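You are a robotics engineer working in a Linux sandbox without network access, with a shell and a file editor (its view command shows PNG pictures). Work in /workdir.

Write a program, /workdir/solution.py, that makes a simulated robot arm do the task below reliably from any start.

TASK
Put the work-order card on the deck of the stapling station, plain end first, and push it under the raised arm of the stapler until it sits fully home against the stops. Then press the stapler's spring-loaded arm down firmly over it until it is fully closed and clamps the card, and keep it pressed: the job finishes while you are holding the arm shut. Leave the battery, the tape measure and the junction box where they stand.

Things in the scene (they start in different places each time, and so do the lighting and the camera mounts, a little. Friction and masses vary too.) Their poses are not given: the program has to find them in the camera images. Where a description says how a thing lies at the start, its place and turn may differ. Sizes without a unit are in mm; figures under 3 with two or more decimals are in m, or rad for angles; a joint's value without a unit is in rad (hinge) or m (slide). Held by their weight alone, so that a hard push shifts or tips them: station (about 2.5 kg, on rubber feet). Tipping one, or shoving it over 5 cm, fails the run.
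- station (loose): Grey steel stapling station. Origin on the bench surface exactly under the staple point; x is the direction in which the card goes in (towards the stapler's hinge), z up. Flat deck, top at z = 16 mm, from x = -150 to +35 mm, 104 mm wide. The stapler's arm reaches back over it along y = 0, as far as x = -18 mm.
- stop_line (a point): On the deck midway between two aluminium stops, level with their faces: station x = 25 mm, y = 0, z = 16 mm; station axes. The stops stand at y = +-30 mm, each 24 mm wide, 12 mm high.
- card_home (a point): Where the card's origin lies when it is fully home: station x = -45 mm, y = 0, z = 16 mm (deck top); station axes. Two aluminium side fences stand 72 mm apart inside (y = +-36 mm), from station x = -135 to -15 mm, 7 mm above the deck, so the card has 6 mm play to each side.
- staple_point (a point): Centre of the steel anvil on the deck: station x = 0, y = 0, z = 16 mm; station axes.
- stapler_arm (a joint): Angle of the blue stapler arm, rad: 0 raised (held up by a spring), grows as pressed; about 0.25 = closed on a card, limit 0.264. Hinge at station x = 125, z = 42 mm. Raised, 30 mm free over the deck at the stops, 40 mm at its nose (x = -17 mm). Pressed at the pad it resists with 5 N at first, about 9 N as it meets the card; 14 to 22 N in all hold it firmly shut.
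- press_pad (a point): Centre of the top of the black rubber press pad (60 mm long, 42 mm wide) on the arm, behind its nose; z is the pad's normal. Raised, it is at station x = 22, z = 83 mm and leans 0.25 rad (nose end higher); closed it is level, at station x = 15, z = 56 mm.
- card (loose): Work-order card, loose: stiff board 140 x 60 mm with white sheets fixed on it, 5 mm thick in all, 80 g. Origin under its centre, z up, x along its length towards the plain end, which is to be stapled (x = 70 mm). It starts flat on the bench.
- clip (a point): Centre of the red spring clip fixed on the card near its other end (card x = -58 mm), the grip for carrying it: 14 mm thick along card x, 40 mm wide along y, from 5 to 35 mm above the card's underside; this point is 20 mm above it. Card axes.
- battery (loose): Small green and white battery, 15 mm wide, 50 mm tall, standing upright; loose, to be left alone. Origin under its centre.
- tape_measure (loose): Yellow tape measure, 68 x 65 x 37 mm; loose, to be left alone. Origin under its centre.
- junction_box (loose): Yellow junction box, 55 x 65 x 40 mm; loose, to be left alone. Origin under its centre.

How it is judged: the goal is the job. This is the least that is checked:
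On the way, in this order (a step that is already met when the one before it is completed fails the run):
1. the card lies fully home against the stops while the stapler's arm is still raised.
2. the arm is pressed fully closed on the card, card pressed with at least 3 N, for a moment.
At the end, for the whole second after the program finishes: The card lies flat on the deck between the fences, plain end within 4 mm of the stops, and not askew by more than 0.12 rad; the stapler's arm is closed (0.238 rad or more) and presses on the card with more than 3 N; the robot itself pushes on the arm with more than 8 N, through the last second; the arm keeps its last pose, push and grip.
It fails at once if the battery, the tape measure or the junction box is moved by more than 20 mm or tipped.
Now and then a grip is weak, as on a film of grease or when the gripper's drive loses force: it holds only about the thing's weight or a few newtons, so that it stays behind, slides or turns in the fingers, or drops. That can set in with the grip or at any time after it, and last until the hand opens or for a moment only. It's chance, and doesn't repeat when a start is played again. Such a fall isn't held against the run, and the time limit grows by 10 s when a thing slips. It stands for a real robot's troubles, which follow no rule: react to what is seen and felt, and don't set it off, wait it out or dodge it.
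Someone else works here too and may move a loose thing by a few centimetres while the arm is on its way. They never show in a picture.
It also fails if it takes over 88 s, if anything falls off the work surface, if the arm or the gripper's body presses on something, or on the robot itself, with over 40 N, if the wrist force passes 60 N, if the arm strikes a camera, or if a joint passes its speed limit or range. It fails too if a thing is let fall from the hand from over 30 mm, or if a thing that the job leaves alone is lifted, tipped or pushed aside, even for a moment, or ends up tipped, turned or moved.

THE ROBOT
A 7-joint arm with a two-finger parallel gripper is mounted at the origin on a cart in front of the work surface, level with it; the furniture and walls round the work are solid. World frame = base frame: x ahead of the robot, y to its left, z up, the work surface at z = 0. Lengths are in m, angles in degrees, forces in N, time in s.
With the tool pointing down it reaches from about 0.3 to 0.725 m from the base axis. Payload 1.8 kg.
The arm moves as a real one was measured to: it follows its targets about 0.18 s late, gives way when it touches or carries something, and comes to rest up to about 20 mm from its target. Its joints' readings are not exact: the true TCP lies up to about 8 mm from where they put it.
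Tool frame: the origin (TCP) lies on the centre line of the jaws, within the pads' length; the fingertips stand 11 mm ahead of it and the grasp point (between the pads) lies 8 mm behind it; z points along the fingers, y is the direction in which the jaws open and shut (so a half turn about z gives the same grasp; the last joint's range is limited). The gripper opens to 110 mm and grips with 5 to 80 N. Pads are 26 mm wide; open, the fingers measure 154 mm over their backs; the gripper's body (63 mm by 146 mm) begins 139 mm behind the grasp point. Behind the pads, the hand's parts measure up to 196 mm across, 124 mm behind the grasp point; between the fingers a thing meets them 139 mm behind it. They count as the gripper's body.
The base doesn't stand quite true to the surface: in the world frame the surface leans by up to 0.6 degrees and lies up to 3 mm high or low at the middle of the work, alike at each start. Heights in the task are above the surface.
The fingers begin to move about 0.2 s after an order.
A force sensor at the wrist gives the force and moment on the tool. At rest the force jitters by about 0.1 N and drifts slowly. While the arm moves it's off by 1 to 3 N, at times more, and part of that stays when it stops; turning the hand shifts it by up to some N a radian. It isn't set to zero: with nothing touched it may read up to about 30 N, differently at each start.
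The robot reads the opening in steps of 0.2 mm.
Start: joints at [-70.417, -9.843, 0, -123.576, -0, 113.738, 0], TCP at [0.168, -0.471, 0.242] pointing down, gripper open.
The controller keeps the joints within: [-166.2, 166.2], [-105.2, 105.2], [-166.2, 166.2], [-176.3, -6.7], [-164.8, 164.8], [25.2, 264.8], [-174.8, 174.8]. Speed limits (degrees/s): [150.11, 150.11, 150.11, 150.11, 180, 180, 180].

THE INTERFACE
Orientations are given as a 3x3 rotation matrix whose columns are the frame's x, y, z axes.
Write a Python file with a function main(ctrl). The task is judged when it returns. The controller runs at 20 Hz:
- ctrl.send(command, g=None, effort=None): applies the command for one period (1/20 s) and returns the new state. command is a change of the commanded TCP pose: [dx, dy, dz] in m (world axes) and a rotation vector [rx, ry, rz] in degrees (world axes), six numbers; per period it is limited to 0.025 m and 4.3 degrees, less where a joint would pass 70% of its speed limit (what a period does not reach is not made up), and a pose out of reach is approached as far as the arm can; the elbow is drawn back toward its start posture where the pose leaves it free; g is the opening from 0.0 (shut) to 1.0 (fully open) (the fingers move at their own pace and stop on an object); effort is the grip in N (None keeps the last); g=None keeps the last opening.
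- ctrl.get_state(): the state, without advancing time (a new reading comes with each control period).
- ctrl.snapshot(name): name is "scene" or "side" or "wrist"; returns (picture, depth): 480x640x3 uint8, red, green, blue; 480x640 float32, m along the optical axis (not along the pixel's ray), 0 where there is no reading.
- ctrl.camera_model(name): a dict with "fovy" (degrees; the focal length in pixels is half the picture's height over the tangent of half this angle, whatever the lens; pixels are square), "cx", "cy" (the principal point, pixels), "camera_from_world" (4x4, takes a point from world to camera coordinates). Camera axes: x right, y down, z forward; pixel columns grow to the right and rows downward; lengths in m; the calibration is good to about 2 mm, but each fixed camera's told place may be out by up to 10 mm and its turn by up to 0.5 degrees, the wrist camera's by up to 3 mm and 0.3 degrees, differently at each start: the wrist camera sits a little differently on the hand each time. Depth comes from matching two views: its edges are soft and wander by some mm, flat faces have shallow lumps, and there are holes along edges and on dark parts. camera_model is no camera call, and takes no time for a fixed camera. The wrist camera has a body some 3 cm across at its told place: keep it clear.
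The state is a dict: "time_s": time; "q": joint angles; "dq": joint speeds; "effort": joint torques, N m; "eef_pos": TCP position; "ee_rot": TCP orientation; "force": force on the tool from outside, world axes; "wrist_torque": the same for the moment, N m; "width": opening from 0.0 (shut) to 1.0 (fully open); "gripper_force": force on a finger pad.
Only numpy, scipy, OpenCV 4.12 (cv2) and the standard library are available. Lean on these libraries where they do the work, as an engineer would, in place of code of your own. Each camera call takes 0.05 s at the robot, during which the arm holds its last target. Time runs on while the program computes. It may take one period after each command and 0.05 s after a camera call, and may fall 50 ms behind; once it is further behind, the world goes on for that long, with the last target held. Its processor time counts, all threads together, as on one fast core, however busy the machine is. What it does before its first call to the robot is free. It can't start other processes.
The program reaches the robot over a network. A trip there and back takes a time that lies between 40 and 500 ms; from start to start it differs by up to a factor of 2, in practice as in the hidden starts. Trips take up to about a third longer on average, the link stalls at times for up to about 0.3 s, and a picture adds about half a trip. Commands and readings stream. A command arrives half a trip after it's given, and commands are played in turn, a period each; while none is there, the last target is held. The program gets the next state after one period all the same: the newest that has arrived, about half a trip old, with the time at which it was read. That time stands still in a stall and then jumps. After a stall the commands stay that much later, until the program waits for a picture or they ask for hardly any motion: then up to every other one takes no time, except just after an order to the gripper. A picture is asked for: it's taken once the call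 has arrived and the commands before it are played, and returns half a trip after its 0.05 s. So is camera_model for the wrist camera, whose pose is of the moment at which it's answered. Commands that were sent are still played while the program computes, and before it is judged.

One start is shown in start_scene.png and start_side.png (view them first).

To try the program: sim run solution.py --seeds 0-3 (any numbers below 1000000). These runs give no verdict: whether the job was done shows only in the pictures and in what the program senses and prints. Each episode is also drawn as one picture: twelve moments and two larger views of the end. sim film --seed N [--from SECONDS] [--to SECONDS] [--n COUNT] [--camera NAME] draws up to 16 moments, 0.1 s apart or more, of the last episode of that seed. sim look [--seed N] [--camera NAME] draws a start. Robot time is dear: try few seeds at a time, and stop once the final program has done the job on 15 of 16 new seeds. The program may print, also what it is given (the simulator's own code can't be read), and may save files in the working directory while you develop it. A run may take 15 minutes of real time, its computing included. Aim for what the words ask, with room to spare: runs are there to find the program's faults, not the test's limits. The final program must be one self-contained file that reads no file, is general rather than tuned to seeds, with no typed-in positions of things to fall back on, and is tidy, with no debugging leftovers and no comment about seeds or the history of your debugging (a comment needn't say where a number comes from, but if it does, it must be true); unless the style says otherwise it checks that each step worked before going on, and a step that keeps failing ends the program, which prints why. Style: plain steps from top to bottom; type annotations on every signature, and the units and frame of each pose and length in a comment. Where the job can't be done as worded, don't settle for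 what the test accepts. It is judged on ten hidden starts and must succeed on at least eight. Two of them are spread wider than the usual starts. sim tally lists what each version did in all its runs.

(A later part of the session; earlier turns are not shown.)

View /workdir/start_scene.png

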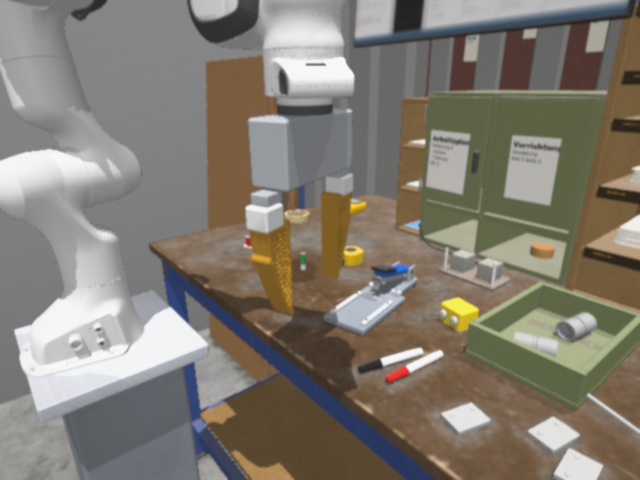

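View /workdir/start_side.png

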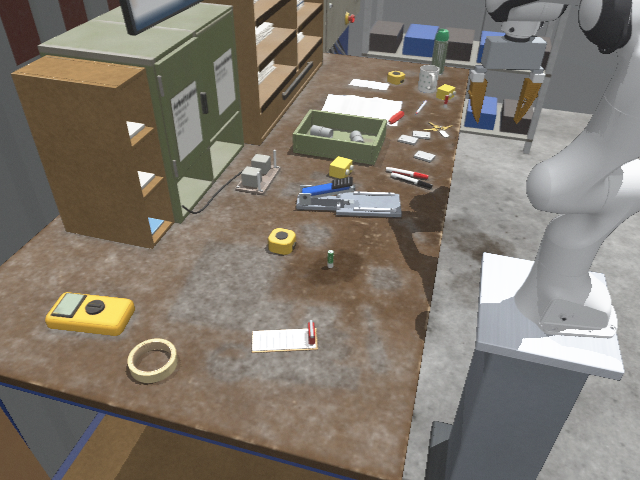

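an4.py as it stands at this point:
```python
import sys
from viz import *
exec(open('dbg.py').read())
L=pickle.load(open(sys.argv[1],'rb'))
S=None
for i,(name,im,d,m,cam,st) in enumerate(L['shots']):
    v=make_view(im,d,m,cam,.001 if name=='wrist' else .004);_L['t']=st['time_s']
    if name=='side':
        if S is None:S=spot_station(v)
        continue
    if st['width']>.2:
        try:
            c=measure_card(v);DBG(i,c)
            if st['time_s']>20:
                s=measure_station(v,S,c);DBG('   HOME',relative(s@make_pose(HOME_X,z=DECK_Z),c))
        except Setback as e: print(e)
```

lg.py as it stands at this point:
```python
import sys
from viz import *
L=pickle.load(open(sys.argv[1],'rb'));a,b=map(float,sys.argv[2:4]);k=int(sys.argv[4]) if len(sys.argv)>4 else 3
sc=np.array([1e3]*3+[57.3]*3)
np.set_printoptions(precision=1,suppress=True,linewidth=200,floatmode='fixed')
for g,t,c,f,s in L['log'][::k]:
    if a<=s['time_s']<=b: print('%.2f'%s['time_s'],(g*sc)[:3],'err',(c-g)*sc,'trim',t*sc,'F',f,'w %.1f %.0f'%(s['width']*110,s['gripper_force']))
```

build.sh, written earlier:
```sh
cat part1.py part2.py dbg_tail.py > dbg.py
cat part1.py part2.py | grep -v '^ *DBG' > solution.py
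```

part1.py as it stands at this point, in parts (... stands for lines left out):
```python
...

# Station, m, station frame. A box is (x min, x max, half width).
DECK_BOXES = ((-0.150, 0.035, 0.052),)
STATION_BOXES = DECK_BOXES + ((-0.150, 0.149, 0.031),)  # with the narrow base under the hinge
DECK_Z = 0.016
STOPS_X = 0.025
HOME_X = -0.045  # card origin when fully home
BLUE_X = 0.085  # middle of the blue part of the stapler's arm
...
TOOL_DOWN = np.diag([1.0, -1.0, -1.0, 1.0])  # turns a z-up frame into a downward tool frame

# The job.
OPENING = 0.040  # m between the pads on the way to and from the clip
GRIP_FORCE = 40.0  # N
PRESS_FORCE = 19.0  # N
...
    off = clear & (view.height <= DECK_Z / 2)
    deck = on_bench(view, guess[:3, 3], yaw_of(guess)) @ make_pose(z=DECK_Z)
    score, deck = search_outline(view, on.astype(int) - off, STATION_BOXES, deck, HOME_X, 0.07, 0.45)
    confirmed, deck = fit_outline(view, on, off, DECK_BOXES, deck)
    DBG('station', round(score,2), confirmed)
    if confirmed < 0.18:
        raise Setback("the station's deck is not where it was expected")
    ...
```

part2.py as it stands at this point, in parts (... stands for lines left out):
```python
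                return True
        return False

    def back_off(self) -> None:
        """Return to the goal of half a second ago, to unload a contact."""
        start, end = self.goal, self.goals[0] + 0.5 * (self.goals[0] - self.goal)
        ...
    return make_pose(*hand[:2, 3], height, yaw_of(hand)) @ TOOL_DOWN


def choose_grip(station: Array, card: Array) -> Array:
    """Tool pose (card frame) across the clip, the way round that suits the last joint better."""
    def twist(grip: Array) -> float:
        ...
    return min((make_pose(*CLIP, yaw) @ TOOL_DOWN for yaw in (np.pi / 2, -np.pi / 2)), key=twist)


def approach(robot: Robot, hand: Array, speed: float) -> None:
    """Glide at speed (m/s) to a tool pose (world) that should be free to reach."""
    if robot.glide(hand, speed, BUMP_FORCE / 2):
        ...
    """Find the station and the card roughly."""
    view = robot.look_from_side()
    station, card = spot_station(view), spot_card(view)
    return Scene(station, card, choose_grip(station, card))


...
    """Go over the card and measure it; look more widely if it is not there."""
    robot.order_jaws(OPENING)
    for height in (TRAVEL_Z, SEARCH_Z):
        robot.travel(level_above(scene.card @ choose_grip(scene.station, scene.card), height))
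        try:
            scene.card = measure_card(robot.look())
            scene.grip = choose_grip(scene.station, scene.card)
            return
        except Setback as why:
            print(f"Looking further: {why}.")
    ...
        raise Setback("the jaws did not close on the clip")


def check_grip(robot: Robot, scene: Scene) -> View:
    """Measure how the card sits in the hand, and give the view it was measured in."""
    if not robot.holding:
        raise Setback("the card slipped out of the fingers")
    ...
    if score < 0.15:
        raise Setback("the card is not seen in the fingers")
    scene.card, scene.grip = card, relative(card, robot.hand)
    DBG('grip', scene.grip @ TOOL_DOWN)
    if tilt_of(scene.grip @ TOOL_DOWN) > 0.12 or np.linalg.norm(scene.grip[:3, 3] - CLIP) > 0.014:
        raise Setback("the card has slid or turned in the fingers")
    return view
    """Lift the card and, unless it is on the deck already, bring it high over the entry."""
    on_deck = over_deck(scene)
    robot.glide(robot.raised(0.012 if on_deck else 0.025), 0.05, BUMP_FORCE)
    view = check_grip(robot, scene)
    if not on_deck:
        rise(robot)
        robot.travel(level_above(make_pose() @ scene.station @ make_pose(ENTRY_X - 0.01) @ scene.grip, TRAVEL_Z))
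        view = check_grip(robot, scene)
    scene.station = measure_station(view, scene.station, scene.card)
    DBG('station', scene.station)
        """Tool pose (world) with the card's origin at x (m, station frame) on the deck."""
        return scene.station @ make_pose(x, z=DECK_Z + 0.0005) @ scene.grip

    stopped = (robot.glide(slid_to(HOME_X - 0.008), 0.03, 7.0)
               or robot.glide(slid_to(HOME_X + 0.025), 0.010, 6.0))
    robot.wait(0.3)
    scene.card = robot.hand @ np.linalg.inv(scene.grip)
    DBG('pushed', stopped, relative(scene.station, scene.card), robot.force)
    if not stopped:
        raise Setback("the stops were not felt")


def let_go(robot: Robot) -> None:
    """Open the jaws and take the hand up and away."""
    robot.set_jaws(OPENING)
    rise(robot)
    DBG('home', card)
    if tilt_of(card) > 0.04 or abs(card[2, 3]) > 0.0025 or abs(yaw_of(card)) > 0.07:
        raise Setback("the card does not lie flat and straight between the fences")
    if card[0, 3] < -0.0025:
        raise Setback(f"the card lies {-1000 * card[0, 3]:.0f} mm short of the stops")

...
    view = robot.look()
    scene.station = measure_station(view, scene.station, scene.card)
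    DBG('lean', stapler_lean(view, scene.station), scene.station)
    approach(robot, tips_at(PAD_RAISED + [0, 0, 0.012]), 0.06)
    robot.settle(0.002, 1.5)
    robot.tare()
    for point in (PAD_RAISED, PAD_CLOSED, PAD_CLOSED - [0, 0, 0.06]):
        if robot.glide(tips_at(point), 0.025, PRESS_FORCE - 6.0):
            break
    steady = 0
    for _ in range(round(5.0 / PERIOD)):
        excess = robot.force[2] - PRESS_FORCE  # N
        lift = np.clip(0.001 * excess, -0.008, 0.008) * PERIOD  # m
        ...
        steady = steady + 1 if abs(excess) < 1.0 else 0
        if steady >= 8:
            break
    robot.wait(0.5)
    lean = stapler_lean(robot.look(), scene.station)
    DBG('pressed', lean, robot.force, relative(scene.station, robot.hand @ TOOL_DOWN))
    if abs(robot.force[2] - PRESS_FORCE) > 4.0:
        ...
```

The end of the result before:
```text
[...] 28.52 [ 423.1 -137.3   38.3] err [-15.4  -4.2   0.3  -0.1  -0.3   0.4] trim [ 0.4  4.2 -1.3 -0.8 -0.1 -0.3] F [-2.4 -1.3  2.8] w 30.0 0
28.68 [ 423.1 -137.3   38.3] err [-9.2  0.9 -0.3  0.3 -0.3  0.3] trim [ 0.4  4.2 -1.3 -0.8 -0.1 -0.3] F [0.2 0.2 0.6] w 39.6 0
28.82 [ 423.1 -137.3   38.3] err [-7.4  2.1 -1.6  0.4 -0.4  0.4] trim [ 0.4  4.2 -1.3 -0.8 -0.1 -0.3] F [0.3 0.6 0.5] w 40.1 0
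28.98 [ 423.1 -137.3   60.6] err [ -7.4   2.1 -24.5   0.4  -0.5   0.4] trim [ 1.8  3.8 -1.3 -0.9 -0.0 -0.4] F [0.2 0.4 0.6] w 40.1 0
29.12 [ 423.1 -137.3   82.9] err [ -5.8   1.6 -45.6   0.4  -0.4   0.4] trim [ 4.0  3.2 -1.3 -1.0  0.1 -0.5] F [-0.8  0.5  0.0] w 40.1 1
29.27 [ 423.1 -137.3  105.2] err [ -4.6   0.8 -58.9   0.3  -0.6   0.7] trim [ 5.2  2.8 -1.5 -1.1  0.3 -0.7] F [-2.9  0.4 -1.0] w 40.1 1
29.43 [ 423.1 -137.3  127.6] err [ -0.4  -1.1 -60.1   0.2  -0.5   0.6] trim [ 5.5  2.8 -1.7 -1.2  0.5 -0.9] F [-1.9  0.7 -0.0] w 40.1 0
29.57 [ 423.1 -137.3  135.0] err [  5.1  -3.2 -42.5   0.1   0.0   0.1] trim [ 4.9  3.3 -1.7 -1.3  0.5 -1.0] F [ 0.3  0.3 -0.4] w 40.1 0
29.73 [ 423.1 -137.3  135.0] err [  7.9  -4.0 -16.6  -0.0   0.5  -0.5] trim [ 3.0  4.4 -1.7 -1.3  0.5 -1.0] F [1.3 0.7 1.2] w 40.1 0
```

```bash
cd /workdir; python3 - <<'E'
s=open('part1.py').read()
s=s.replace('''    confirmed, deck = fit_outline(view, on, off, DECK_BOXES, deck)
''','''    confirmed, deck = fit_outline(view, on, off, DECK_ENTRY_BOXES, deck)
''')
s=s.replace('''# with the narrow base under the hinge
''','''# with the narrow base under the hinge
DECK_ENTRY_BOXES = ((-0.150, 1.0, 0.052),)  # the deck's sides and the end by which the card enters
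''')
s=s.replace('''OPENING = 0.040  #''','''GRIP_POINT = CLIP + [0.0, 0.0, 0.003]  # m, card frame: the TCP, fingertips 7 mm over the sheets
OPENING = 0.040  #''')
open('part1.py','w').write(s)
s=open('part2.py').read()
a=s.index('def choose_grip');b=s.index('def approach')
s=s[:a]+'''def choose_grip(station: Array, card: Array, hand: Array) -> Array:
    """Tool pose (card frame) across the clip, the way round that suits the last joint.

    Where both ways do, it is the one nearer to the present tool pose, hand (world).
    """
    def cost(grip: Array) -> tuple[float, float]:
        """Rad: the last joint's largest turn, once that is past 2.4, and the turn to get there."""
        poses = [to_coordinates(place @ grip) for place in (card, station @ make_pose(HOME_X))]
        twist = max(abs(yaw - np.arctan2(y, x)) for x, y, _, yaw, _, _ in poses)
        return max(twist, 2.4), abs(poses[0][3] - to_coordinates(hand)[3])

    return min((make_pose(*GRIP_POINT, yaw) @ TOOL_DOWN for yaw in (np.pi / 2, -np.pi / 2)), key=cost)


'''+s[b:]
s=s.replace("choose_grip(station, card))","choose_grip(station, card, robot.hand))")
s=s.replace('''        robot.travel(level_above(scene.card @ choose_grip(scene.station, scene.card), height))
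''','''        scene.grip = choose_grip(scene.station, scene.card, robot.hand)
        robot.travel(level_above(scene.card @ scene.grip, height))
''').replace("scene.grip = choose_grip(scene.station, scene.card)\n","scene.grip = choose_grip(scene.station, scene.card, robot.hand)\n")
s=s.replace('''    def back_off(self)''','''    def hold_push(self, along: Array, push: float, timeout: float) -> None:
        """Move along a direction (unit, world) until the tool pushes steadily with push (N)."""
        steady = 0
        for _ in range(round(timeout / PERIOD)):
            missing = push + self.force @ along  # N
            speed = np.clip(0.002 * missing, -0.012, 0.012)  # m/s
            self.trimmed_step(self.goal + np.append(along * speed * PERIOD, np.zeros(3)), along)
            steady = steady + 1 if abs(missing) < 1.0 else 0
            if steady >= LAG_PERIODS:
                return

    def back_off(self)''')
a=s.index("    steady = 0\n    for _ in range(round(5.0");b=s.index("    robot.wait(0.5)\n    lean")
s=s[:a]+"    robot.hold_push(-scene.station[:3, 2], PRESS_FORCE, 5.0)\n"+s[b:]
s=s.replace('''    stopped = (robot.glide(slid_to(HOME_X - 0.008), 0.03, 7.0)
               or robot.glide(slid_to(HOME_X + 0.025), 0.010, 6.0))
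    robot.wait(0.3)
''','''    stopped = (robot.glide(slid_to(HOME_X - 0.004), 0.025, 6.0)
               or robot.glide(slid_to(HOME_X + 0.035), 0.015, 5.0))
    robot.wait(0.3)
''').replace('''        raise Setback("the stops were not felt")
''','''        raise Setback("the stops were not felt")
    # Ease the push, or the hand would spring forward as it opens.
    robot.hold_push(scene.station[:3, 0], 2.0, 1.5)
    DBG('eased', relative(scene.station, robot.hand @ np.linalg.inv(scene.grip)), robot.force)
''')
s=s.replace('''        robot.travel(level_above(make_pose() @ scene.station @ make_pose(ENTRY_X - 0.01) @ scene.grip, TRAVEL_Z))
''','''        robot.travel(level_above(entry_pose(scene, HOVER), TRAVEL_Z))
''')
s=s.replace('''def check_grip(robot: Robot, scene: Scene) -> View:
    """Measure how the card sits in the hand, and give the view it was measured in."""''','''def check_grip(robot: Robot, scene: Scene, play: float = 0.013) -> View:
    """Measure how the card sits in the hand, allowing play (m); gives the view for further use."""''')
s=s.replace("np.linalg.norm(scene.grip[:3, 3] - CLIP) > 0.014","np.abs(scene.grip[1:3, 3] - GRIP_POINT[1:]).max() > play")
s=s.replace('''    view = check_grip(robot, scene)
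    if not on_deck:''','''    view = check_grip(robot, scene, 0.006)
    if not on_deck:''')
s=s.replace("DBG('grip', scene.grip @ TOOL_DOWN)","DBG('grip', scene.grip @ TOOL_DOWN, robot.opening*1e3, robot.state['gripper_force'])")
s=s.replace("card[0, 3] < -0.0025","card[0, 3] < -0.003")
s=s.replace("[0, 0, 0.012]","[0, 0, 0.015]")
open('part2.py','w').write(s)
E
sh build.sh; python3 an4.py d/r_214941980.pkl | grep HOME; sim run dbg.py --seeds 1-3
```

```text
 29.9    HOME [-1.0 1.2 0.3 | y0.8 p-0.1 r-0.1]
 35.0    HOME [-2.7 1.0 0.3 | y0.8 p0.0 r0.2]
 36.6    HOME [-1.4 1.0 0.3 | y1.2 p0.1 r-0.4]
 38.7    HOME [-1.8 0.8 0.2 | y0.8 p-0.2 r0.1]
 41.0    HOME [-2.2 1.0 0.3 | y1.1 p-0.0 r0.1]
 43.5    HOME [-1.5 0.9 0.3 | y1.2 p-0.1 r0.0]
 45.2    HOME [-2.0 1.3 0.2 | y0.8 p-0.1 r-0.1]
 48.0    HOME [-1.0 1.2 0.3 | y1.0 p-0.0 r0.1]
 50.4    HOME [-1.6 0.8 0.3 | y0.9 p-0.1 r0.0]
 52.1    HOME [-2.1 0.9 0.2 | y1.2 p-0.1 r-0.4]
 55.0    HOME [-2.0 1.1 0.3 | y1.0 p0.1 r0.4]
seed 1: ran (40.83 s, 1.08 s of it while the program computed)
  peaks (forces smoothed over 0.04 s; joint_speed as a share of its limit): {'wrist_N': 18.83, 'joint_speed': 0.23}
  printed:
      0.0 spot_station 0.341 1
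      0.0 spot_card [-0.48, 0.42]
      6.4 card 0.560 0.270
      6.4 clipx [-60.868 -50.531]
      8.6 settle [-1.7 -1.1  1.1] [ 0.54  0.03 -0.07]
      8.6 card 0.630 0.260
      8.6 clipx [-61.264 -50.686]
      8.6 aim change [-1.0 2.1 -0.8 | y-0.3 p-0.0 r-0.2]
     11.5 settle [0.1 0.  0.2] [0.   0.   0.02]
     13.1 card 0.510 0.280
     13.1 grip [-55.6 -0.7 22.7 | y-90.0 p-0.1 r0.4] 11.880 25.251
     17.9 card 0.560 0.260
     17.9 grip [-55.7 -0.8 22.6 | y-90.0 p-0.2 r0.5] 11.880 25.251
     17.9 station 0.320 0.250
     17.9 station [501.3 -107.3 2.4 | y21.0 p0.4 r-0.9]
     20.1 settle [ 1.2 -0.3  0. ] [ 0.   -0.34  0.35]
     20.1 card 0.560 0.260
     20.1 grip [-55.5 -0.7 22.7 | y-90.1 p-0.2 r0.4] 11.880 25.251
     20.1 station 0.250 0.270
     20.1 hover [-107.6 -1.6 34.1 | y0.4 p0.4 r0.1]
     22.4 card 0.600 0.280
     22.4 grip [-56.6 -0.8 22.3 | y-90.1 p-0.6 r0.5] 11.880 25.252
     22.4 station 0.240 0.240
     22.4 laid True [-104.1 -1.3 16.3 | y-0.2 p0.0 r0.2] [-0.502  0.166  2.717]
     26.8 pushed True [-47.2 1.4 13.9 | y-0.2 p0.6 r0.5] [-5.59  -3.512  3.367]
     28.4 eased [-47.4 1.2 13.9 | y-0.2 p0.6 r0.5] [-2.5   -1.644  0.948]
     30.1 card 0.480 0.230
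     30.1 card -0.130 0.070
     30.1 clipx [-62.684 -51.661]
     30.1 station 0.340 0.300
     30.1 home [-0.8 0.0 0.3 | y-0.4 p-0.1 r0.1]
     31.8 station 0.430 0.400
     31.8 lean 0.248 [504.0 -108.4 3.7 | y21.3 p0.2 r-0.9]
     34.2 settle [-2.4  0.8  0.4] [0.01 0.08 0.04]
     39.2 pressed 0.001 [-4.053  1.401 18.505] [15.1 -0.0 62.4 | y-90.1 p-0.1 r0.1]
    The card is home and the stapler is held shut on it.
    d/r_215119673.pkl
seed 2: ran (41.32 s, 1.15 s of it while the program computed)
  peaks (forces smoothed over 0.04 s; joint_speed as a share of its limit): {'wrist_N': 18.93, 'joint_speed': 0.47}; upsets: ['card was moved 19 mm at 2.5 s']
  printed:
      0.0 spot_station 0.426 1
      0.0 spot_card [-0.41, 0.08]
      3.6 card 0.730 0.330
      3.6 clipx [-62.399 -51.231]
      5.9 settle [-3.1  2.1  3. ] [ 0.16  0.25 -0.11]
      5.9 card 0.600 0.290
      5.9 clipx [-62.982 -51.779]
      5.9 aim change [-0.8 2.4 -0.8 | y-0.1 p0.0 r-0.1]
      8.9 settle [-0.3  0.2 -0.1] [-0.1   0.01  0.03]
     10.6 card 0.560 0.280
     10.6 grip [-54.3 -1.1 22.1 | y-90.0 p-0.3 r0.1] 11.880 40.000
     14.8 card 0.590 0.270
     14.8 grip [-54.1 -1.1 22.1 | y-89.9 p-0.2 r0.1] 11.880 40.000
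     14.8 station 0.320 0.270
     14.8 station [587.7 124.1 -0.5 | y-18.5 p-0.5 r-0.5]
     19.5 settle [-1.2 -0.1  1.2] [ 0.27  0.22 -0.01]
     19.5 card 0.610 0.280
     19.5 grip [-54.4 -1.0 22.1 | y-90.0 p-0.2 r0.2] 11.880 40.000
     19.5 station 0.250 0.280
     19.5 hover [-101.6 -1.8 32.6 | y-0.3 p-0.1 r-0.2]
     22.1 card 0.620 0.290
     22.1 grip [-55.0 -1.0 22.1 | y-89.9 p-0.3 r0.1] 11.880 40.000
     22.1 station 0.250 0.260
     22.1 laid True [-102.6 -1.4 16.5 | y-0.0 p-0.2 r-0.0] [-0.334 -1.184  2.233]
     26.9 pushed True [-44.7 -0.5 15.5 | y0.1 p0.9 r-0.3] [-6.688  1.452  4.136]
     28.4 eased [-44.8 -0.1 15.7 | y0.1 p0.4 r0.1] [-4.697 -0.109  5.974]
     30.1 card -0.230 0.060
     30.1 card 0.570 0.250
     30.1 clipx [-64.078 -53.648]
     30.1 station 0.350 0.340
     30.1 home [-0.2 0.8 0.5 | y0.1 p-0.1 r-0.0]
     31.9 station 0.400 0.370
     31.9 lean 0.249 [586.6 121.9 -1.2 | y-18.8 p-0.5 r-0.7]
     33.9 settle [-1.3 -1.4 -0.1] [-0.21 -0.18  0.15]
     39.7 pressed 0.002 [ 3.484  2.671 18.818] [17.1 2.6 67.9 | y-89.9 p0.3 r0.5]
    The card is home and the stapler is held shut on it.
    d/r_215120332.pkl
seed 3: ran (47.69 s, 1.19 s of it while the program computed)
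  peaks (forces smoothed over 0.04 s; joint_speed as a share of its limit): {'wrist_N': 20.62, 'joint_speed': 0.26}; upsets: ['card was moved 25 mm at 3.8 s']
  printed:
      0.0 spot_station 0.261 1
      0.0 spot_card [-0.5, 0.41]
      5.6 card 0.020 0.290
      5.6 card 0.810 0.370
      5.6 clipx [-62.241 -50.895]
      8.0 settle [-4.   1.   3.3] [-0.64 -0.41  0.31]
      8.0 card -0.010 0.280
      8.0 card 0.630 0.310
      8.0 clipx [-61.85  -50.523]
      8.0 aim change [1.2 -1.9 -1.7 | y-0.2 p0.1 r-0.1]
     11.1 settle [1.  0.5 0. ] [-0.14  0.02  0.01]
     12.6 card 0.620 0.290
     12.6 grip [-57.0 -1.3 22.4 | y90.1 p-0.0 r-0.4] 11.880 40.000
     17.4 card 0.600 0.290
     17.4 grip [-56.7 -1.5 22.5 | y89.9 p0.0 r-0.3] 11.880 40.000
     17.4 station 0.240 0.250
     17.4 station [454.5 -171.4 1.9 | y4.4 p0.4 r-1.3]
     22.0 settle [-2.   1.4 -0.8] [-0.09 -0.17  0.27]
     22.0 card 0.650 0.270
     22.0 grip [-57.3 -1.7 22.5 | y90.2 p0.1 r-0.3] 11.880 40.000
     22.0 station 0.270 0.300
     22.0 hover [-103.8 -4.7 34.9 | y-0.3 p-0.1 r-0.4]
     24.0 settle [-0.7  0.1  0.7] [-0.01 -0.02  0.03]
     24.0 card 0.630 0.280
     24.0 grip [-57.3 -1.7 22.5 | y90.1 p0.0 r-0.3] 11.880 40.000
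     24.0 station 0.270 0.280
     24.0 hover [-104.6 -0.2 33.1 | y0.1 p-0.0 r-0.1]
     26.6 card 0.660 0.280
     26.6 grip [-57.9 -1.9 22.4 | y90.2 p-0.0 r-0.2] 11.880 40.000
     26.6 station 0.230 0.260
     26.6 laid True [-103.7 -0.8 16.5 | y-0.2 p-0.2 r-0.1] [-0.853  0.113  3.308]
     31.0 pushed True [-45.5 0.1 16.0 | y-0.2 p0.7 r0.3] [-7.019 -1.85   6.42 ]
     32.5 eased [-45.6 0.1 16.2 | y-0.3 p0.4 r0.2] [-3.432 -1.072  5.876]
     34.2 card 0.490 0.250
     34.2 card -0.100 0.080
     34.2 clipx [-63.426 -51.985]
     34.2 station 0.320 0.330
     34.2 home [-0.8 1.1 0.4 | y0.0 p0.1 r-0.6]
     36.0 station 0.390 0.380
     36.0 lean 0.249 [457.1 -172.4 3.5 | y4.0 p0.2 r-1.1]
     38.1 settle [-1.3  0.  -0.9] [ 0.03 -0.11 -0.14]
     46.0 pressed -0.001 [-4.133 -0.816 19.289] [15.2 -0.6 64.5 | y90.4 p0.0 r-0.0]
    The card is home and the stapler is held shut on it.
    d/r_215122944.pkl
seed 1 drawn, picture: /workdir/pics/film_8_1.png
seed 2 drawn, picture: /workdir/pics/film_8_2.png
seed 3 drawn, picture: /workdir/pics/film_8_3.png
3 run
```

View /workdir/pics/film_8_3.png

```bash
cd /workdir; python3 lg.py d/r_215122944.pkl 37.8 47 5; echo; python3 lg.py d/r_215122944.pkl 29.5 33.5 3; echo;  python3 lg.py d/r_215122944.pkl 17 22.2 4; echo;python3 lg.py d/r_215119673.pkl 11.4 29 10
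```

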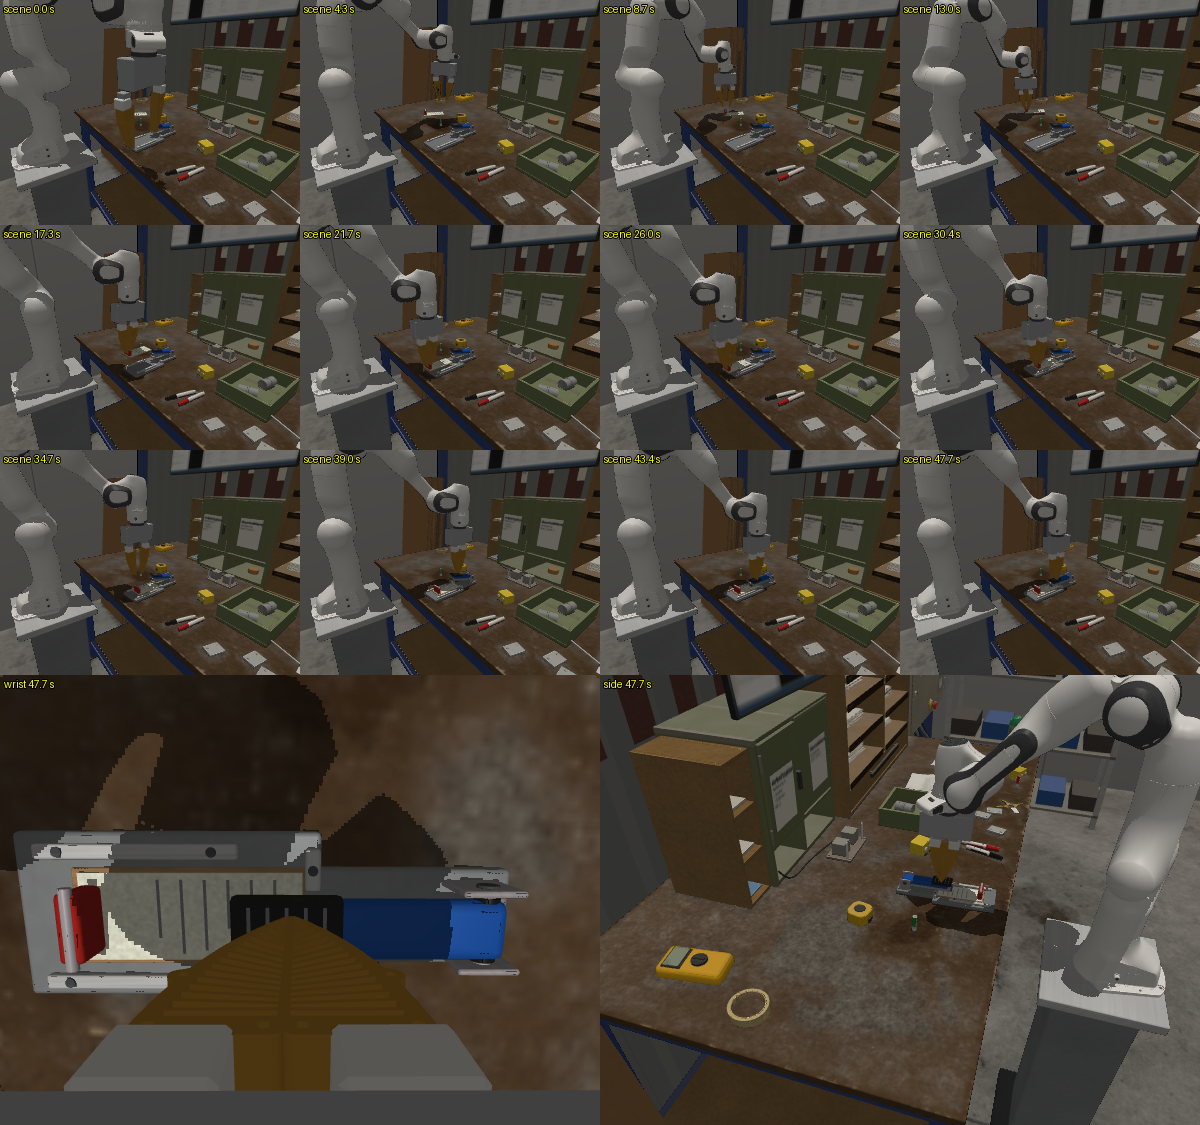

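```text
37.98 [ 479.3 -168.7  112.4] err [-0.1  1.8  0.4 -0.2 -0.2  0.3] trim [ 9.5 -6.4  2.1 -0.6  1.9 -0.9] F [-0.6  0.0 -0.6] w 0.5 0
38.23 [ 479.3 -168.8  109.9] err [ 2.1 -1.0  3.7  0.0  0.3  0.0] trim [ 9.1 -6.8  1.8 -0.6  1.9 -1.0] F [-0.0 -0.2 -0.1] w 0.5 0
38.48 [ 479.2 -168.9  103.7] err [ 3.2 -2.5 10.3  0.1  0.5 -0.2] trim [ 7.8 -5.8  1.8 -0.6  1.7 -1.0] F [ 0.0 -0.1 -0.1] w 0.5 0
38.73 [ 479.2 -169.0   97.4] err [ 4.2 -3.2 14.5  0.1  0.5 -0.3] trim [ 6.0 -4.3  1.8 -0.7  1.4 -0.8] F [ 0.2 -0.4  0.2] w 0.5 0
38.96 [ 479.2 -169.0   97.4] err [ 4.5 -3.5  8.8  0.0  0.4 -0.1] trim [ 3.8 -2.5  1.8 -0.7  1.2 -0.7] F [-0.8 -0.1  0.1] w 0.5 0
39.23 [ 478.0 -169.2   92.7] err [ 4.0 -2.6  7.1  0.0  0.3  0.2] trim [ 2.2 -0.8  1.9 -0.7  1.0 -0.7] F [ 0.4 -0.0  0.3] w 0.5 0
39.48 [ 476.5 -169.4   86.9] err [ 4.2 -1.7 11.7  0.1  0.2  0.3] trim [ 1.4  0.5  2.1 -0.7  0.9 -0.8] F [0.2 0.3 0.1] w 0.5 0
39.71 [ 474.9 -169.6   81.0] err [ 4.4 -1.1 14.5  0.1  0.2  0.2] trim [ 1.0  1.4  2.1 -0.8  0.8 -1.0] F [-0.8  0.3  3.7] w 0.5 3
39.98 [ 473.4 -169.9   75.2] err [ 5.3 -0.9 18.7  0.0  0.3  0.1] trim [ 0.7  2.2  2.2 -0.8  0.7 -1.1] F [-1.4  0.6  6.7] w 0.5 3
40.23 [ 472.2 -170.0   70.5] err [ 4.9 -0.7 19.0 -0.0  0.4 -0.2] trim [ 0.6  3.0  2.2 -0.8  0.5 -1.1] F [-1.3  0.3  6.4] w 0.5 3
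40.49 [ 472.2 -170.0   70.5] err [ 3.6 -0.6 15.2 -0.1  0.5 -0.4] trim [ 0.7  3.6  2.1 -0.8  0.3 -1.0] F [-0.9  0.4  6.9] w 0.5 3
40.71 [ 472.2 -170.2   64.3] err [ 3.1 -0.5 19.6 -0.1  0.5 -0.6] trim [-0.5  4.1  2.1 -0.7  0.1 -0.7] F [-0.6  0.2  7.1] w 0.5 4
40.98 [ 472.2 -170.3   58.2] err [ 3.0 -0.3 25.6 -0.1  0.5 -0.6] trim [-2.0  4.6  2.1 -0.7 -0.2 -0.4] F [-0.4  0.1  7.4] w 0.5 4
41.23 [ 472.2 -170.4   52.1] err [ 2.2 -0.2 28.6 -0.3  0.4 -0.5] trim [-3.4  5.0  2.1 -0.6 -0.4 -0.1] F [ 0.1 -0.1  7.9] w 0.5 4
41.48 [ 472.1 -170.5   46.0] err [ 1.1 -0.2 29.3 -0.4  0.2 -0.3] trim [-4.3  5.4  2.2 -0.4 -0.5  0.1] F [-0.2 -1.0  8.1] w 0.5 4
41.73 [ 472.1 -170.6   39.9] err [ 0.3 -0.1 30.2 -0.5  0.0 -0.1] trim [-4.6  5.7  2.2 -0.2 -0.6  0.2] F [-0.6 -0.3  8.7] w 0.5 5
41.98 [ 472.1 -170.7   35.3] err [ 0.2 -0.1 32.9 -0.5  0.0 -0.0] trim [-4.7  6.1  2.2  0.0 -0.6  0.2] F [-2.2  0.2 15.7] w 0.5 8
42.23 [ 472.1 -170.8   33.7] err [ 0.2 -0.0 34.4 -0.5  0.0 -0.0] trim [-4.7  6.5  2.2  0.3 -0.6  0.2] F [-2.4  0.3 17.0] w 0.5 9
42.48 [ 472.1 -170.8   33.2] err [ 0.2 -0.0 34.7 -0.4  0.0 -0.1] trim [-4.8  6.8  2.2  0.5 -0.6  0.2] F [-3.3  0.1 19.3] w 0.5 10
42.73 [ 472.1 -170.8   33.6] err [ 0.2  0.0 34.2 -0.3  0.0 -0.1] trim [-4.9  7.2  2.2  0.7 -0.6  0.2] F [-3.7  0.3 20.3] w 0.5 10
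42.98 [ 472.1 -170.8   34.3] err [ 0.2  0.0 33.6 -0.1  0.0 -0.0] trim [-4.9  7.5  2.1  0.8 -0.6  0.3] F [-3.8  0.2 20.2] w 0.5 10
43.23 [ 472.1 -170.7   34.9] err [ 0.2  0.0 33.0  0.1  0.0 -0.0] trim [-5.0  7.8  2.1  0.8 -0.6  0.3] F [-3.6  0.1 20.4] w 0.5 10
43.48 [ 472.1 -170.7   35.6] err [ 0.2  0.0 32.3  0.1  0.0 -0.0] trim [-5.1  8.2  2.1  0.7 -0.7  0.3] F [-3.8 -0.1 20.3] w 0.5 10
43.72 [ 472.1 -170.7   36.2] err [ 0.2 -0.0 31.6  0.1  0.0 -0.0] trim [-5.2  8.5  2.1  0.6 -0.7  0.3] F [-3.9 -0.3 20.3] w 0.5 10
43.98 [ 472.1 -170.7   36.9] err [ 0.2 -0.0 31.0  0.2  0.0 -0.0] trim [-5.3  8.8  2.1  0.6 -0.7  0.4] F [-3.9 -0.3 20.4] w 0.5 10
44.23 [ 472.1 -170.7   37.5] err [ 0.2 -0.0 30.3  0.2  0.0 -0.0] trim [-5.3  9.1  2.1  0.5 -0.7  0.4] F [-3.9 -0.4 20.2] w 0.5 10
44.47 [ 472.1 -170.7   38.2] err [ 0.2 -0.0 29.7  0.2  0.0 -0.0] trim [-5.4  9.4  2.1  0.4 -0.7  0.4] F [-4.0 -0.6 20.4] w 0.5 10
44.72 [ 472.1 -170.7   38.9] err [ 0.3 -0.0 29.0  0.2  0.0 -0.0] trim [-5.5  9.7  2.1  0.3 -0.7  0.4] F [-3.9 -0.4 20.3] w 0.5 10
44.98 [ 472.1 -170.7   39.5] err [ 0.3 -0.0 28.3  0.2  0.0 -0.0] trim [-5.6 10.0  2.1  0.3 -0.7  0.4] F [-4.0 -0.7 20.3] w 0.5 10
45.23 [ 472.1 -170.6   40.1] err [ 0.3 -0.0 27.8  0.2  0.0 -0.0] trim [-5.7 10.3  2.1  0.2 -0.8  0.5] F [-4.1 -0.7 20.0] w 0.5 10
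45.49 [ 472.1 -170.6   40.5] err [ 0.3 -0.0 27.4  0.2  0.0 -0.0] trim [-5.8 10.5  2.1  0.1 -0.8  0.5] F [-4.1 -0.7 19.7] w 0.5 10
45.73 [ 472.1 -170.6   40.6] err [ 0.3 -0.0 27.3  0.2  0.0 -0.0] trim [-5.9 10.7  2.1  0.1 -0.8  0.5] F [-4.1 -0.8 19.3] w 0.5 10
45.98 [ 472.1 -170.6   40.6] err [ 0.3 -0.0 27.4  0.2  0.0 -0.0] trim [-5.9 10.7  2.1  0.1 -0.8  0.5] F [-4.2 -0.8 19.4] w 0.5 10

29.55 [ 349.9 -176.4   41.7] err [-2.5 -1.9  0.2  0.1  0.2 -0.2] trim [ 2.5  2.4 -0.1 -1.4 -0.3  0.4] F [-0.6 -0.4  3.3] w 11.9 40
29.68 [ 352.1 -176.2   41.6] err [-3.9 -1.8  0.2  0.0  0.1 -0.1] trim [ 2.4  2.9 -0.0 -1.4 -0.3  0.5] F [-0.5 -0.6  3.0] w 11.9 40
29.83 [ 354.3 -176.0   41.6] err [-5.6 -1.7  0.2 -0.1  0.1 -0.1] trim [ 2.4  3.3  0.0 -1.4 -0.3  0.5] F [-0.5 -0.6  2.7] w 11.9 40
30.00 [ 356.5 -175.8   41.6] err [-6.1 -1.1  0.2 -0.2  0.0 -0.0] trim [ 2.3  3.6  0.1 -1.3 -0.4  0.5] F [-0.3 -0.9  2.9] w 11.9 40
30.15 [ 358.7 -175.6   41.6] err [-6.2 -0.6  0.2 -0.2  0.0  0.0] trim [ 2.3  3.7  0.1 -1.3 -0.4  0.5] F [-1.1 -0.7  3.4] w 11.9 40
30.30 [ 360.9 -175.5   41.6] err [-8.3 -0.7  0.2 -0.2 -0.1  0.2] trim [ 2.3  3.7  0.1 -1.2 -0.4  0.5] F [-2.6 -1.2  3.6] w 11.9 40
30.45 [ 363.1 -175.3   41.6] err [-10.4  -0.7   0.2  -0.3  -0.2   0.4] trim [ 2.3  3.6  0.1 -1.2 -0.3  0.4] F [-3.4 -1.4  4.2] w 11.9 40
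30.60 [ 365.3 -175.1   41.6] err [-12.6  -0.8   0.2  -0.3  -0.2   0.5] trim [ 2.2  3.6  0.0 -1.1 -0.3  0.3] F [-4.5 -1.6  4.4] w 11.9 40
30.75 [ 366.8 -175.0   41.6] err [-14.0  -0.9   0.2  -0.3  -0.3   0.6] trim [ 2.2  3.5 -0.0 -1.0 -0.2  0.1] F [-5.5 -1.6  5.2] w 11.9 40
30.89 [ 366.8 -175.0   41.6] err [-13.9  -0.9   0.2  -0.3  -0.3   0.7] trim [ 2.2  3.5 -0.0 -1.0 -0.2  0.1] F [-6.4 -1.7  6.0] w 11.9 40
31.05 [ 366.3 -175.0   41.6] err [-13.4  -0.8   0.2  -0.3  -0.3   0.7] trim [ 2.2  3.5 -0.0 -1.0 -0.2  0.1] F [-7.2 -1.9  6.6] w 11.9 40
31.18 [ 364.6 -175.2   41.6] err [-11.8  -0.7   0.2  -0.3  -0.3   0.7] trim [ 2.2  3.4 -0.0 -0.9 -0.1 -0.1] F [-7.3 -1.9  6.4] w 11.9 40
31.32 [ 363.0 -175.3   41.6] err [-10.1  -0.5   0.2  -0.3  -0.3   0.7] trim [ 2.2  3.3 -0.1 -0.8  0.0 -0.3] F [-7.3 -2.0  6.6] w 11.9 40
31.51 [ 361.4 -175.4   41.6] err [-8.5 -0.4  0.2 -0.3 -0.3  0.7] trim [ 2.2  3.2 -0.1 -0.8  0.1 -0.5] F [-7.1 -1.8  6.4] w 11.9 40
31.64 [ 359.9 -175.5   41.6] err [-7.0 -0.3  0.2 -0.3 -0.3  0.7] trim [ 2.2  3.1 -0.2 -0.7  0.2 -0.8] F [-6.8 -1.3  6.4] w 11.9 40
31.80 [ 358.4 -175.7   41.6] err [-5.6 -0.2  0.2 -0.3 -0.3  0.7] trim [ 2.2  3.1 -0.2 -0.6  0.3 -1.0] F [-6.5 -1.0  6.5] w 11.9 40
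31.93 [ 357.1 -175.8   41.6] err [-4.3 -0.1  0.2 -0.3 -0.3  0.7] trim [ 2.2  3.0 -0.2 -0.5  0.4 -1.2] F [-6.0 -0.8  7.2] w 11.9 40
32.10 [ 355.9 -175.9   41.6] err [-3.3  0.0  0.1 -0.3 -0.3  0.7] trim [ 2.1  2.9 -0.2 -0.4  0.5 -1.4] F [-5.2 -0.7  7.2] w 11.9 40
32.23 [ 355.1 -175.9   41.6] err [-2.4  0.1  0.1 -0.3 -0.3  0.7] trim [ 2.1  2.8 -0.2 -0.4  0.6 -1.6] F [-4.1 -1.0  6.3] w 11.9 40
32.38 [ 354.5 -176.0   41.6] err [-1.8  0.2  0.1 -0.3 -0.2  0.5] trim [ 2.1  2.7 -0.3 -0.3  0.7 -1.8] F [-3.8 -0.8  6.1] w 11.9 40
32.60 [ 354.1 -176.0   41.6] err [-1.5  0.3  0.1 -0.3 -0.1  0.2] trim [ 2.1  2.6 -0.3 -0.2  0.7 -2.0] F [-3.1 -1.2  5.9] w 11.9 40
32.75 [ 354.1 -176.0   41.6] err [-1.5  0.3  0.1 -0.3  0.0 -0.0] trim [ 2.1  2.6 -0.3 -0.2  0.7 -2.0] F [-2.5 -1.1  5.8] w 11.9 40
32.90 [ 354.1 -176.0   41.6] err [-1.1  0.4  0.0 -0.4  0.1 -0.2] trim [ 2.1  2.6 -0.3 -0.2  0.7 -2.0] F [-1.6 -1.1  3.6] w 23.3 0
33.02 [ 354.1 -176.0   41.6] err [-0.3  1.3 -0.7 -0.3  0.2 -0.5] trim [ 2.1  2.6 -0.3 -0.2  0.7 -2.0] F [-0.1 -0.4  1.3] w 38.9 0
33.20 [ 354.1 -176.0   41.6] err [-0.5  2.2 -1.3 -0.3  0.2 -0.5] trim [ 2.1  2.6 -0.3 -0.2  0.7 -2.0] F [-0.1 -0.2  1.3] w 40.1 0
33.35 [ 354.1 -176.0   56.0] err [ -0.4   2.2 -15.7  -0.3   0.2  -0.5] trim [ 2.2  2.4 -0.3 -0.2  0.7 -1.9] F [ 0.2 -0.2  1.2] w 40.1 0
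33.50 [ 354.1 -176.0   77.5] err [ -0.4   2.2 -37.2  -0.3   0.2  -0.5] trim [ 2.3  1.7 -0.3 -0.1  0.7 -1.8] F [ 0.0 -0.3  1.2] w 40.1 0

17.05 [ 292.0 -187.1  135.0] err [17.2  7.3 -7.5 -2.1 -0.4  1.3] trim [-7.0  0.6 -1.8  0.6  0.2  0.7] F [ 0.7  1.4 -0.7] w 11.9 40
17.26 [ 292.0 -187.1  135.0] err [ 4.3  2.3 -7.1 -0.9 -0.7  1.1] trim [-7.0  0.6 -1.8  0.6  0.2  0.7] F [ 1.2  0.9 -2.2] w 11.9 40
17.97 [ 292.8 -185.5  130.0] err [-5.3 -4.7 -1.2  2.3  0.2  1.4] trim [-6.5  1.0 -1.6  0.6  0.1  0.5] F [0.0 0.4 0.5] w 11.9 40
18.18 [ 293.6 -183.9  125.0] err [-6.4 -5.4  3.4  4.2  0.0  1.4] trim [-4.4  2.8 -0.7  0.5  0.1 -0.1] F [0.6 0.2 0.8] w 11.9 40
18.38 [ 293.6 -183.9  125.0] err [-9.4  0.6 -0.2  2.5 -0.7  1.5] trim [-1.8  3.7  0.0  0.1  0.2 -0.6] F [0.3 0.9 1.0] w 11.9 40
18.57 [ 293.6 -183.9  109.6] err [-8.7  3.6 13.6  1.9 -1.2  1.3] trim [ 2.0  2.9  0.1 -0.8  0.5 -1.2] F [0.4 0.6 0.3] w 11.9 40
18.77 [ 293.6 -183.9   94.2] err [-4.1  3.0 26.2  1.1 -1.0  0.3] trim [ 4.9  1.4  0.1 -1.4  0.8 -1.6] F [-0.0  0.9  1.0] w 11.9 40
18.98 [ 293.6 -183.9   78.8] err [-0.8  2.8 27.2  0.4 -0.5 -0.6] trim [ 5.9  0.3  0.1 -1.7  0.9 -1.6] F [0.1 0.8 1.2] w 11.9 40
19.18 [ 293.6 -183.9   63.4] err [ 0.6  2.6 26.1 -0.2 -0.4 -0.7] trim [ 6.0 -0.8  0.1 -1.8  0.9 -1.3] F [0.3 0.1 0.5] w 11.9 40
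19.38 [ 293.6 -183.9   59.5] err [ 1.4  2.0 14.6 -0.5 -0.2 -0.6] trim [ 5.6 -1.8  0.1 -1.7  0.9 -1.0] F [0.3 0.0 1.0] w 11.9 40
19.57 [ 293.6 -183.9   59.5] err [ 0.5  1.8  1.2 -0.5 -0.2 -0.1] trim [ 5.1 -2.5  0.1 -1.5  0.9 -0.8] F [1.0 0.3 0.0] w 11.9 40
19.77 [ 293.6 -183.9   59.5] err [-1.5  2.0 -3.2 -0.5 -0.3  0.4] trim [ 5.2 -3.2  0.5 -1.3  1.0 -0.9] F [0.5 0.5 0.6] w 11.9 40
19.98 [ 293.6 -183.9   59.5] err [-1.7  1.5 -3.1 -0.5 -0.2  0.4] trim [ 5.8 -4.0  1.8 -1.1  1.1 -1.0] F [0.3 0.8 1.0] w 11.9 40
20.18 [ 293.6 -183.9   59.5] err [-1.5  1.0 -2.9 -0.5 -0.2  0.4] trim [ 6.5 -4.5  3.0 -0.8  1.2 -1.2] F [0.2 0.7 0.7] w 11.9 40
20.38 [ 293.6 -183.9   59.5] err [-1.0  0.6 -2.7 -0.5 -0.0  0.3] trim [ 7.0 -4.8  4.1 -0.6  1.2 -1.3] F [-0.2  0.7  0.8] w 11.9 40
20.57 [ 293.6 -183.9   59.5] err [-0.6  0.2 -2.5 -0.5  0.0  0.2] trim [ 7.4 -5.0  5.1 -0.4  1.2 -1.4] F [0.0 0.6 0.6] w 11.9 40
20.77 [ 293.6 -183.9   59.5] err [-0.3 -0.2 -2.2 -0.5  0.1  0.2] trim [ 7.5 -5.0  6.1 -0.2  1.2 -1.5] F [-0.3  0.5  0.6] w 11.9 40
20.98 [ 293.6 -183.9   59.5] err [ 0.2 -0.7 -1.7 -0.5  0.2  0.2] trim [ 7.6 -4.9  6.9 -0.0  1.2 -1.6] F [0.2 0.7 0.6] w 11.9 40
21.18 [ 293.6 -183.9   59.5] err [ 0.7 -1.1 -1.0 -0.5  0.3  0.1] trim [ 7.4 -4.6  7.5  0.1  1.1 -1.7] F [0.0 0.6 0.4] w 11.9 40
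21.37 [ 293.6 -183.9   59.5] err [ 1.1 -1.6 -0.2 -0.3  0.3  0.0] trim [ 7.1 -4.1  7.8  0.3  1.0 -1.7] F [0.1 0.7 0.5] w 11.9 40
21.57 [ 293.6 -183.9   59.5] err [ 1.5 -1.9  0.5 -0.1  0.3 -0.1] trim [ 6.6 -3.4  7.7  0.4  0.8 -1.7] F [0.2 0.7 0.8] w 11.9 40
21.77 [ 293.6 -183.9   59.5] err [ 1.8 -1.8  0.8  0.0  0.3 -0.2] trim [ 5.9 -2.6  7.5  0.4  0.7 -1.6] F [0.1 0.5 0.9] w 11.9 40
21.98 [ 293.6 -183.9   59.5] err [ 2.0 -1.5  0.8  0.1  0.2 -0.3] trim [ 5.1 -2.0  7.2  0.4  0.6 -1.5] F [0.3 0.6 0.8] w 11.9 40

11.65 [600.3 270.2  25.8] err [ 0.2  0.1 -0.9 -0.0 -0.0 -0.0] trim [ 8.0  7.6 -0.7  0.5  1.4  0.4] F [ 0.2 -0.6 -0.1] w 40.1 0
12.15 [600.3 270.2  25.8] err [ 0.6  0.4 -0.9 -0.0  0.0 -0.0] trim [ 8.0  7.6 -0.7  0.5  1.4  0.4] F [ 0.2 -0.5 -0.2] w 11.9 26
12.66 [600.3 270.2  44.0] err [  2.9   1.5 -17.1  -0.0   0.2   0.2] trim [ 7.3  7.2 -0.7  0.6  1.4  0.4] F [-0.0 -0.4 -0.2] w 11.9 25
13.40 [600.3 270.2  57.8] err [  7.7   3.6 -16.6   0.0   0.6   0.6] trim [-0.3  3.6 -0.7  0.5  0.8 -0.3] F [ 0.0 -0.1 -0.4] w 11.9 25
13.90 [600.3 270.2 128.0] err [  2.1   0.3 -49.7  -0.0  -0.1   0.1] trim [-5.8  1.2 -0.7  0.5  0.5 -0.7] F [ 0.8 -0.7 -1.8] w 11.9 25
14.40 [600.2 266.9 135.0] err [-0.7  2.8 -4.2 -0.2  0.1  0.3] trim [-6.4  1.5 -0.7  0.6  0.6 -0.7] F [-0.6  0.1 -1.6] w 11.9 25
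14.90 [595.1 212.1 135.0] err [ 6.6 39.1 -8.0 -2.0 -0.5 -0.0] trim [-6.4  1.5 -0.7  0.6  0.6 -0.7] F [ 0.1  0.7 -1.8] w 11.9 25
15.40 [570.7 108.5 135.0] err [18.9 54.5 -7.8 -3.6 -1.4 -1.4] trim [-6.4  1.5 -0.7  0.6  0.6 -0.7] F [ 0.2  0.4 -2.6] w 11.9 25
15.89 [516.0  -4.9 135.0] err [36.4 56.8 -7.3 -4.8 -1.2 -2.1] trim [-6.4  1.5 -0.7  0.6  0.6 -0.7] F [ 0.3  0.3 -3.0] w 11.9 25
16.39 [442.4 -91.8 135.0] err [41.8 41.2 -6.4 -5.1  0.3 -2.6] trim [-6.4  1.5 -0.7  0.6  0.6 -0.7] F [ 0.2  0.6 -2.1] w 11.9 25
16.90 [ 378.4 -139.2  135.0] err [28.6 19.5 -5.0 -3.7  0.9 -2.6] trim [-6.4  1.5 -0.7  0.6  0.6 -0.7] F [ 0.8 -0.1 -2.8] w 11.9 25
17.40 [ 348.0 -155.3  135.0] err [ 8.5  6.7 -4.3 -1.5  1.0 -2.0] trim [-6.4  1.5 -0.7  0.6  0.6 -0.7] F [ 0.4 -0.7 -3.1] w 11.9 25
18.20 [ 348.2 -157.9  132.5] err [-6.1  2.6 -0.9 -0.3  0.6 -1.8] trim [-6.4  1.5 -0.7  0.6  0.6 -0.7] F [ 0.2 -0.0  0.0] w 11.9 25
18.69 [ 351.6 -164.6  121.2] err [-7.5  0.3  6.0  0.0  0.2 -1.1] trim [-0.7  1.8  1.6  0.4  0.1  0.9] F [ 0.2 -0.7 -0.1] w 11.9 25
19.19 [ 351.6 -164.6   83.1] err [-0.4  1.6 24.2  0.1  0.1  0.4] trim [3.2 1.4 1.6 0.4 0.2 1.2] F [-0.2 -0.9 -0.2] w 11.9 25
19.70 [ 351.6 -164.6   60.2] err [0.2 0.7 7.5 0.0 0.2 0.1] trim [ 3.3 -0.0  1.6  0.3  0.3  1.0] F [-0.7 -1.1  0.2] w 11.9 25
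20.43 [ 351.7 -164.5   58.5] err [-0.1 -0.5  2.2  0.0  0.2 -0.2] trim [ 4.0 -0.4  1.5  0.3  0.1  1.2] F [ 0.1  0.1 -0.1] w 11.9 25
20.93 [ 351.9 -164.0   52.6] err [ 0.9 -0.6  6.1  0.0 -0.1  0.1] trim [ 3.1 -0.1  1.5  0.4 -0.0  1.3] F [-0.1 -0.6  0.2] w 11.9 25
21.43 [ 352.2 -163.5   46.6] err [-0.3 -0.2  5.9  0.1 -0.0  0.0] trim [ 2.7 -0.3  1.5  0.4  0.0  1.2] F [0.1 0.0 0.2] w 11.9 25
21.93 [ 352.4 -163.1   40.7] err [-0.2 -0.4  6.0  0.1 -0.0 -0.0] trim [ 2.7 -0.4  1.5  0.3  0.0  1.2] F [0.1 0.3 0.4] w 11.9 25
22.44 [ 352.6 -162.6   34.8] err [-0.1 -0.6  6.8  0.1 -0.0 -0.0] trim [ 2.7 -0.5  1.5  0.3 -0.0  1.1] F [-0.5  0.2  2.7] w 11.9 25
23.19 [ 364.0 -158.1   36.3] err [-8.4 -3.2  4.9  0.3 -0.2  0.3] trim [1.8 0.5 1.2 0.3 0.1 1.0] F [-0.8 -0.3  3.3] w 12.1 25
23.69 [ 375.4 -153.6   37.8] err [-11.4  -2.8   3.4   0.9  -0.2   0.4] trim [ 1.6 -1.1  1.0 -0.3  0.3  0.7] F [-1.0  0.1  3.0] w 12.1 25
24.19 [ 386.7 -149.2   39.3] err [-9.8 -5.8  1.9  0.5 -0.3  0.4] trim [ 1.0 -0.7  0.7 -1.2  0.6  0.3] F [-1.1  0.2  2.8] w 12.1 25
24.69 [ 398.1 -144.7   40.8] err [-8.8 -6.9  0.5 -0.1 -0.4  0.4] trim [-0.1  1.6 -0.3 -1.4  1.0 -0.2] F [-0.5  0.1  1.8] w 12.1 25
25.20 [ 403.8 -142.5   41.6] err [-4.0 -3.8 -0.3 -0.1 -0.1  0.1] trim [-1.1  4.4 -1.4 -1.2  1.3 -0.4] F [ 0.2 -0.1  2.7] w 12.1 25
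25.69 [ 410.0 -140.1   41.5] err [-7.4 -3.7 -0.3 -0.0 -0.0  0.0] trim [-1.7  6.0 -1.1 -1.1  1.4 -0.5] F [-0.3 -0.2  2.1] w 12.1 25
26.19 [ 416.8 -137.4   41.5] err [-11.6  -4.0  -0.4  -0.1   0.3  -0.3] trim [-1.7  6.0 -0.7 -1.1  1.3 -0.4] F [-2.4 -1.5  2.7] w 12.1 25
26.70 [ 422.3 -135.3   41.5] err [-17.1  -5.3  -1.6  -0.2   0.5  -0.6] trim [-1.5  5.5 -0.0 -1.0  1.0 -0.0] F [-5.0 -2.9  3.1] w 12.1 25
27.18 [ 419.9 -136.3   41.5] err [-14.7  -4.1  -2.0  -0.2   0.5  -0.6] trim [-1.2  4.8  1.0 -0.9  0.7  0.3] F [-5.5 -3.6  3.1] w 12.1 25
27.70 [ 415.9 -137.8   41.5] err [-10.7  -2.6  -2.1  -0.2   0.5  -0.6] trim [-0.7  3.4  3.1 -0.7  0.2  1.0] F [-5.3 -3.4  3.1] w 12.1 25
28.19 [ 412.7 -139.0   41.5] err [-7.6 -1.5 -2.0 -0.2  0.5 -0.6] trim [-0.2  2.1  5.2 -0.5 -0.4  1.6] F [-4.0 -1.7  2.6] w 12.1 25
28.74 [ 412.0 -139.3   41.5] err [-6.7 -1.7 -1.3 -0.3  0.2 -0.2] trim [ 0.0  1.5  6.2 -0.3 -0.6  1.9] F [-2.1 -1.2  0.4] w 12.1 25
```

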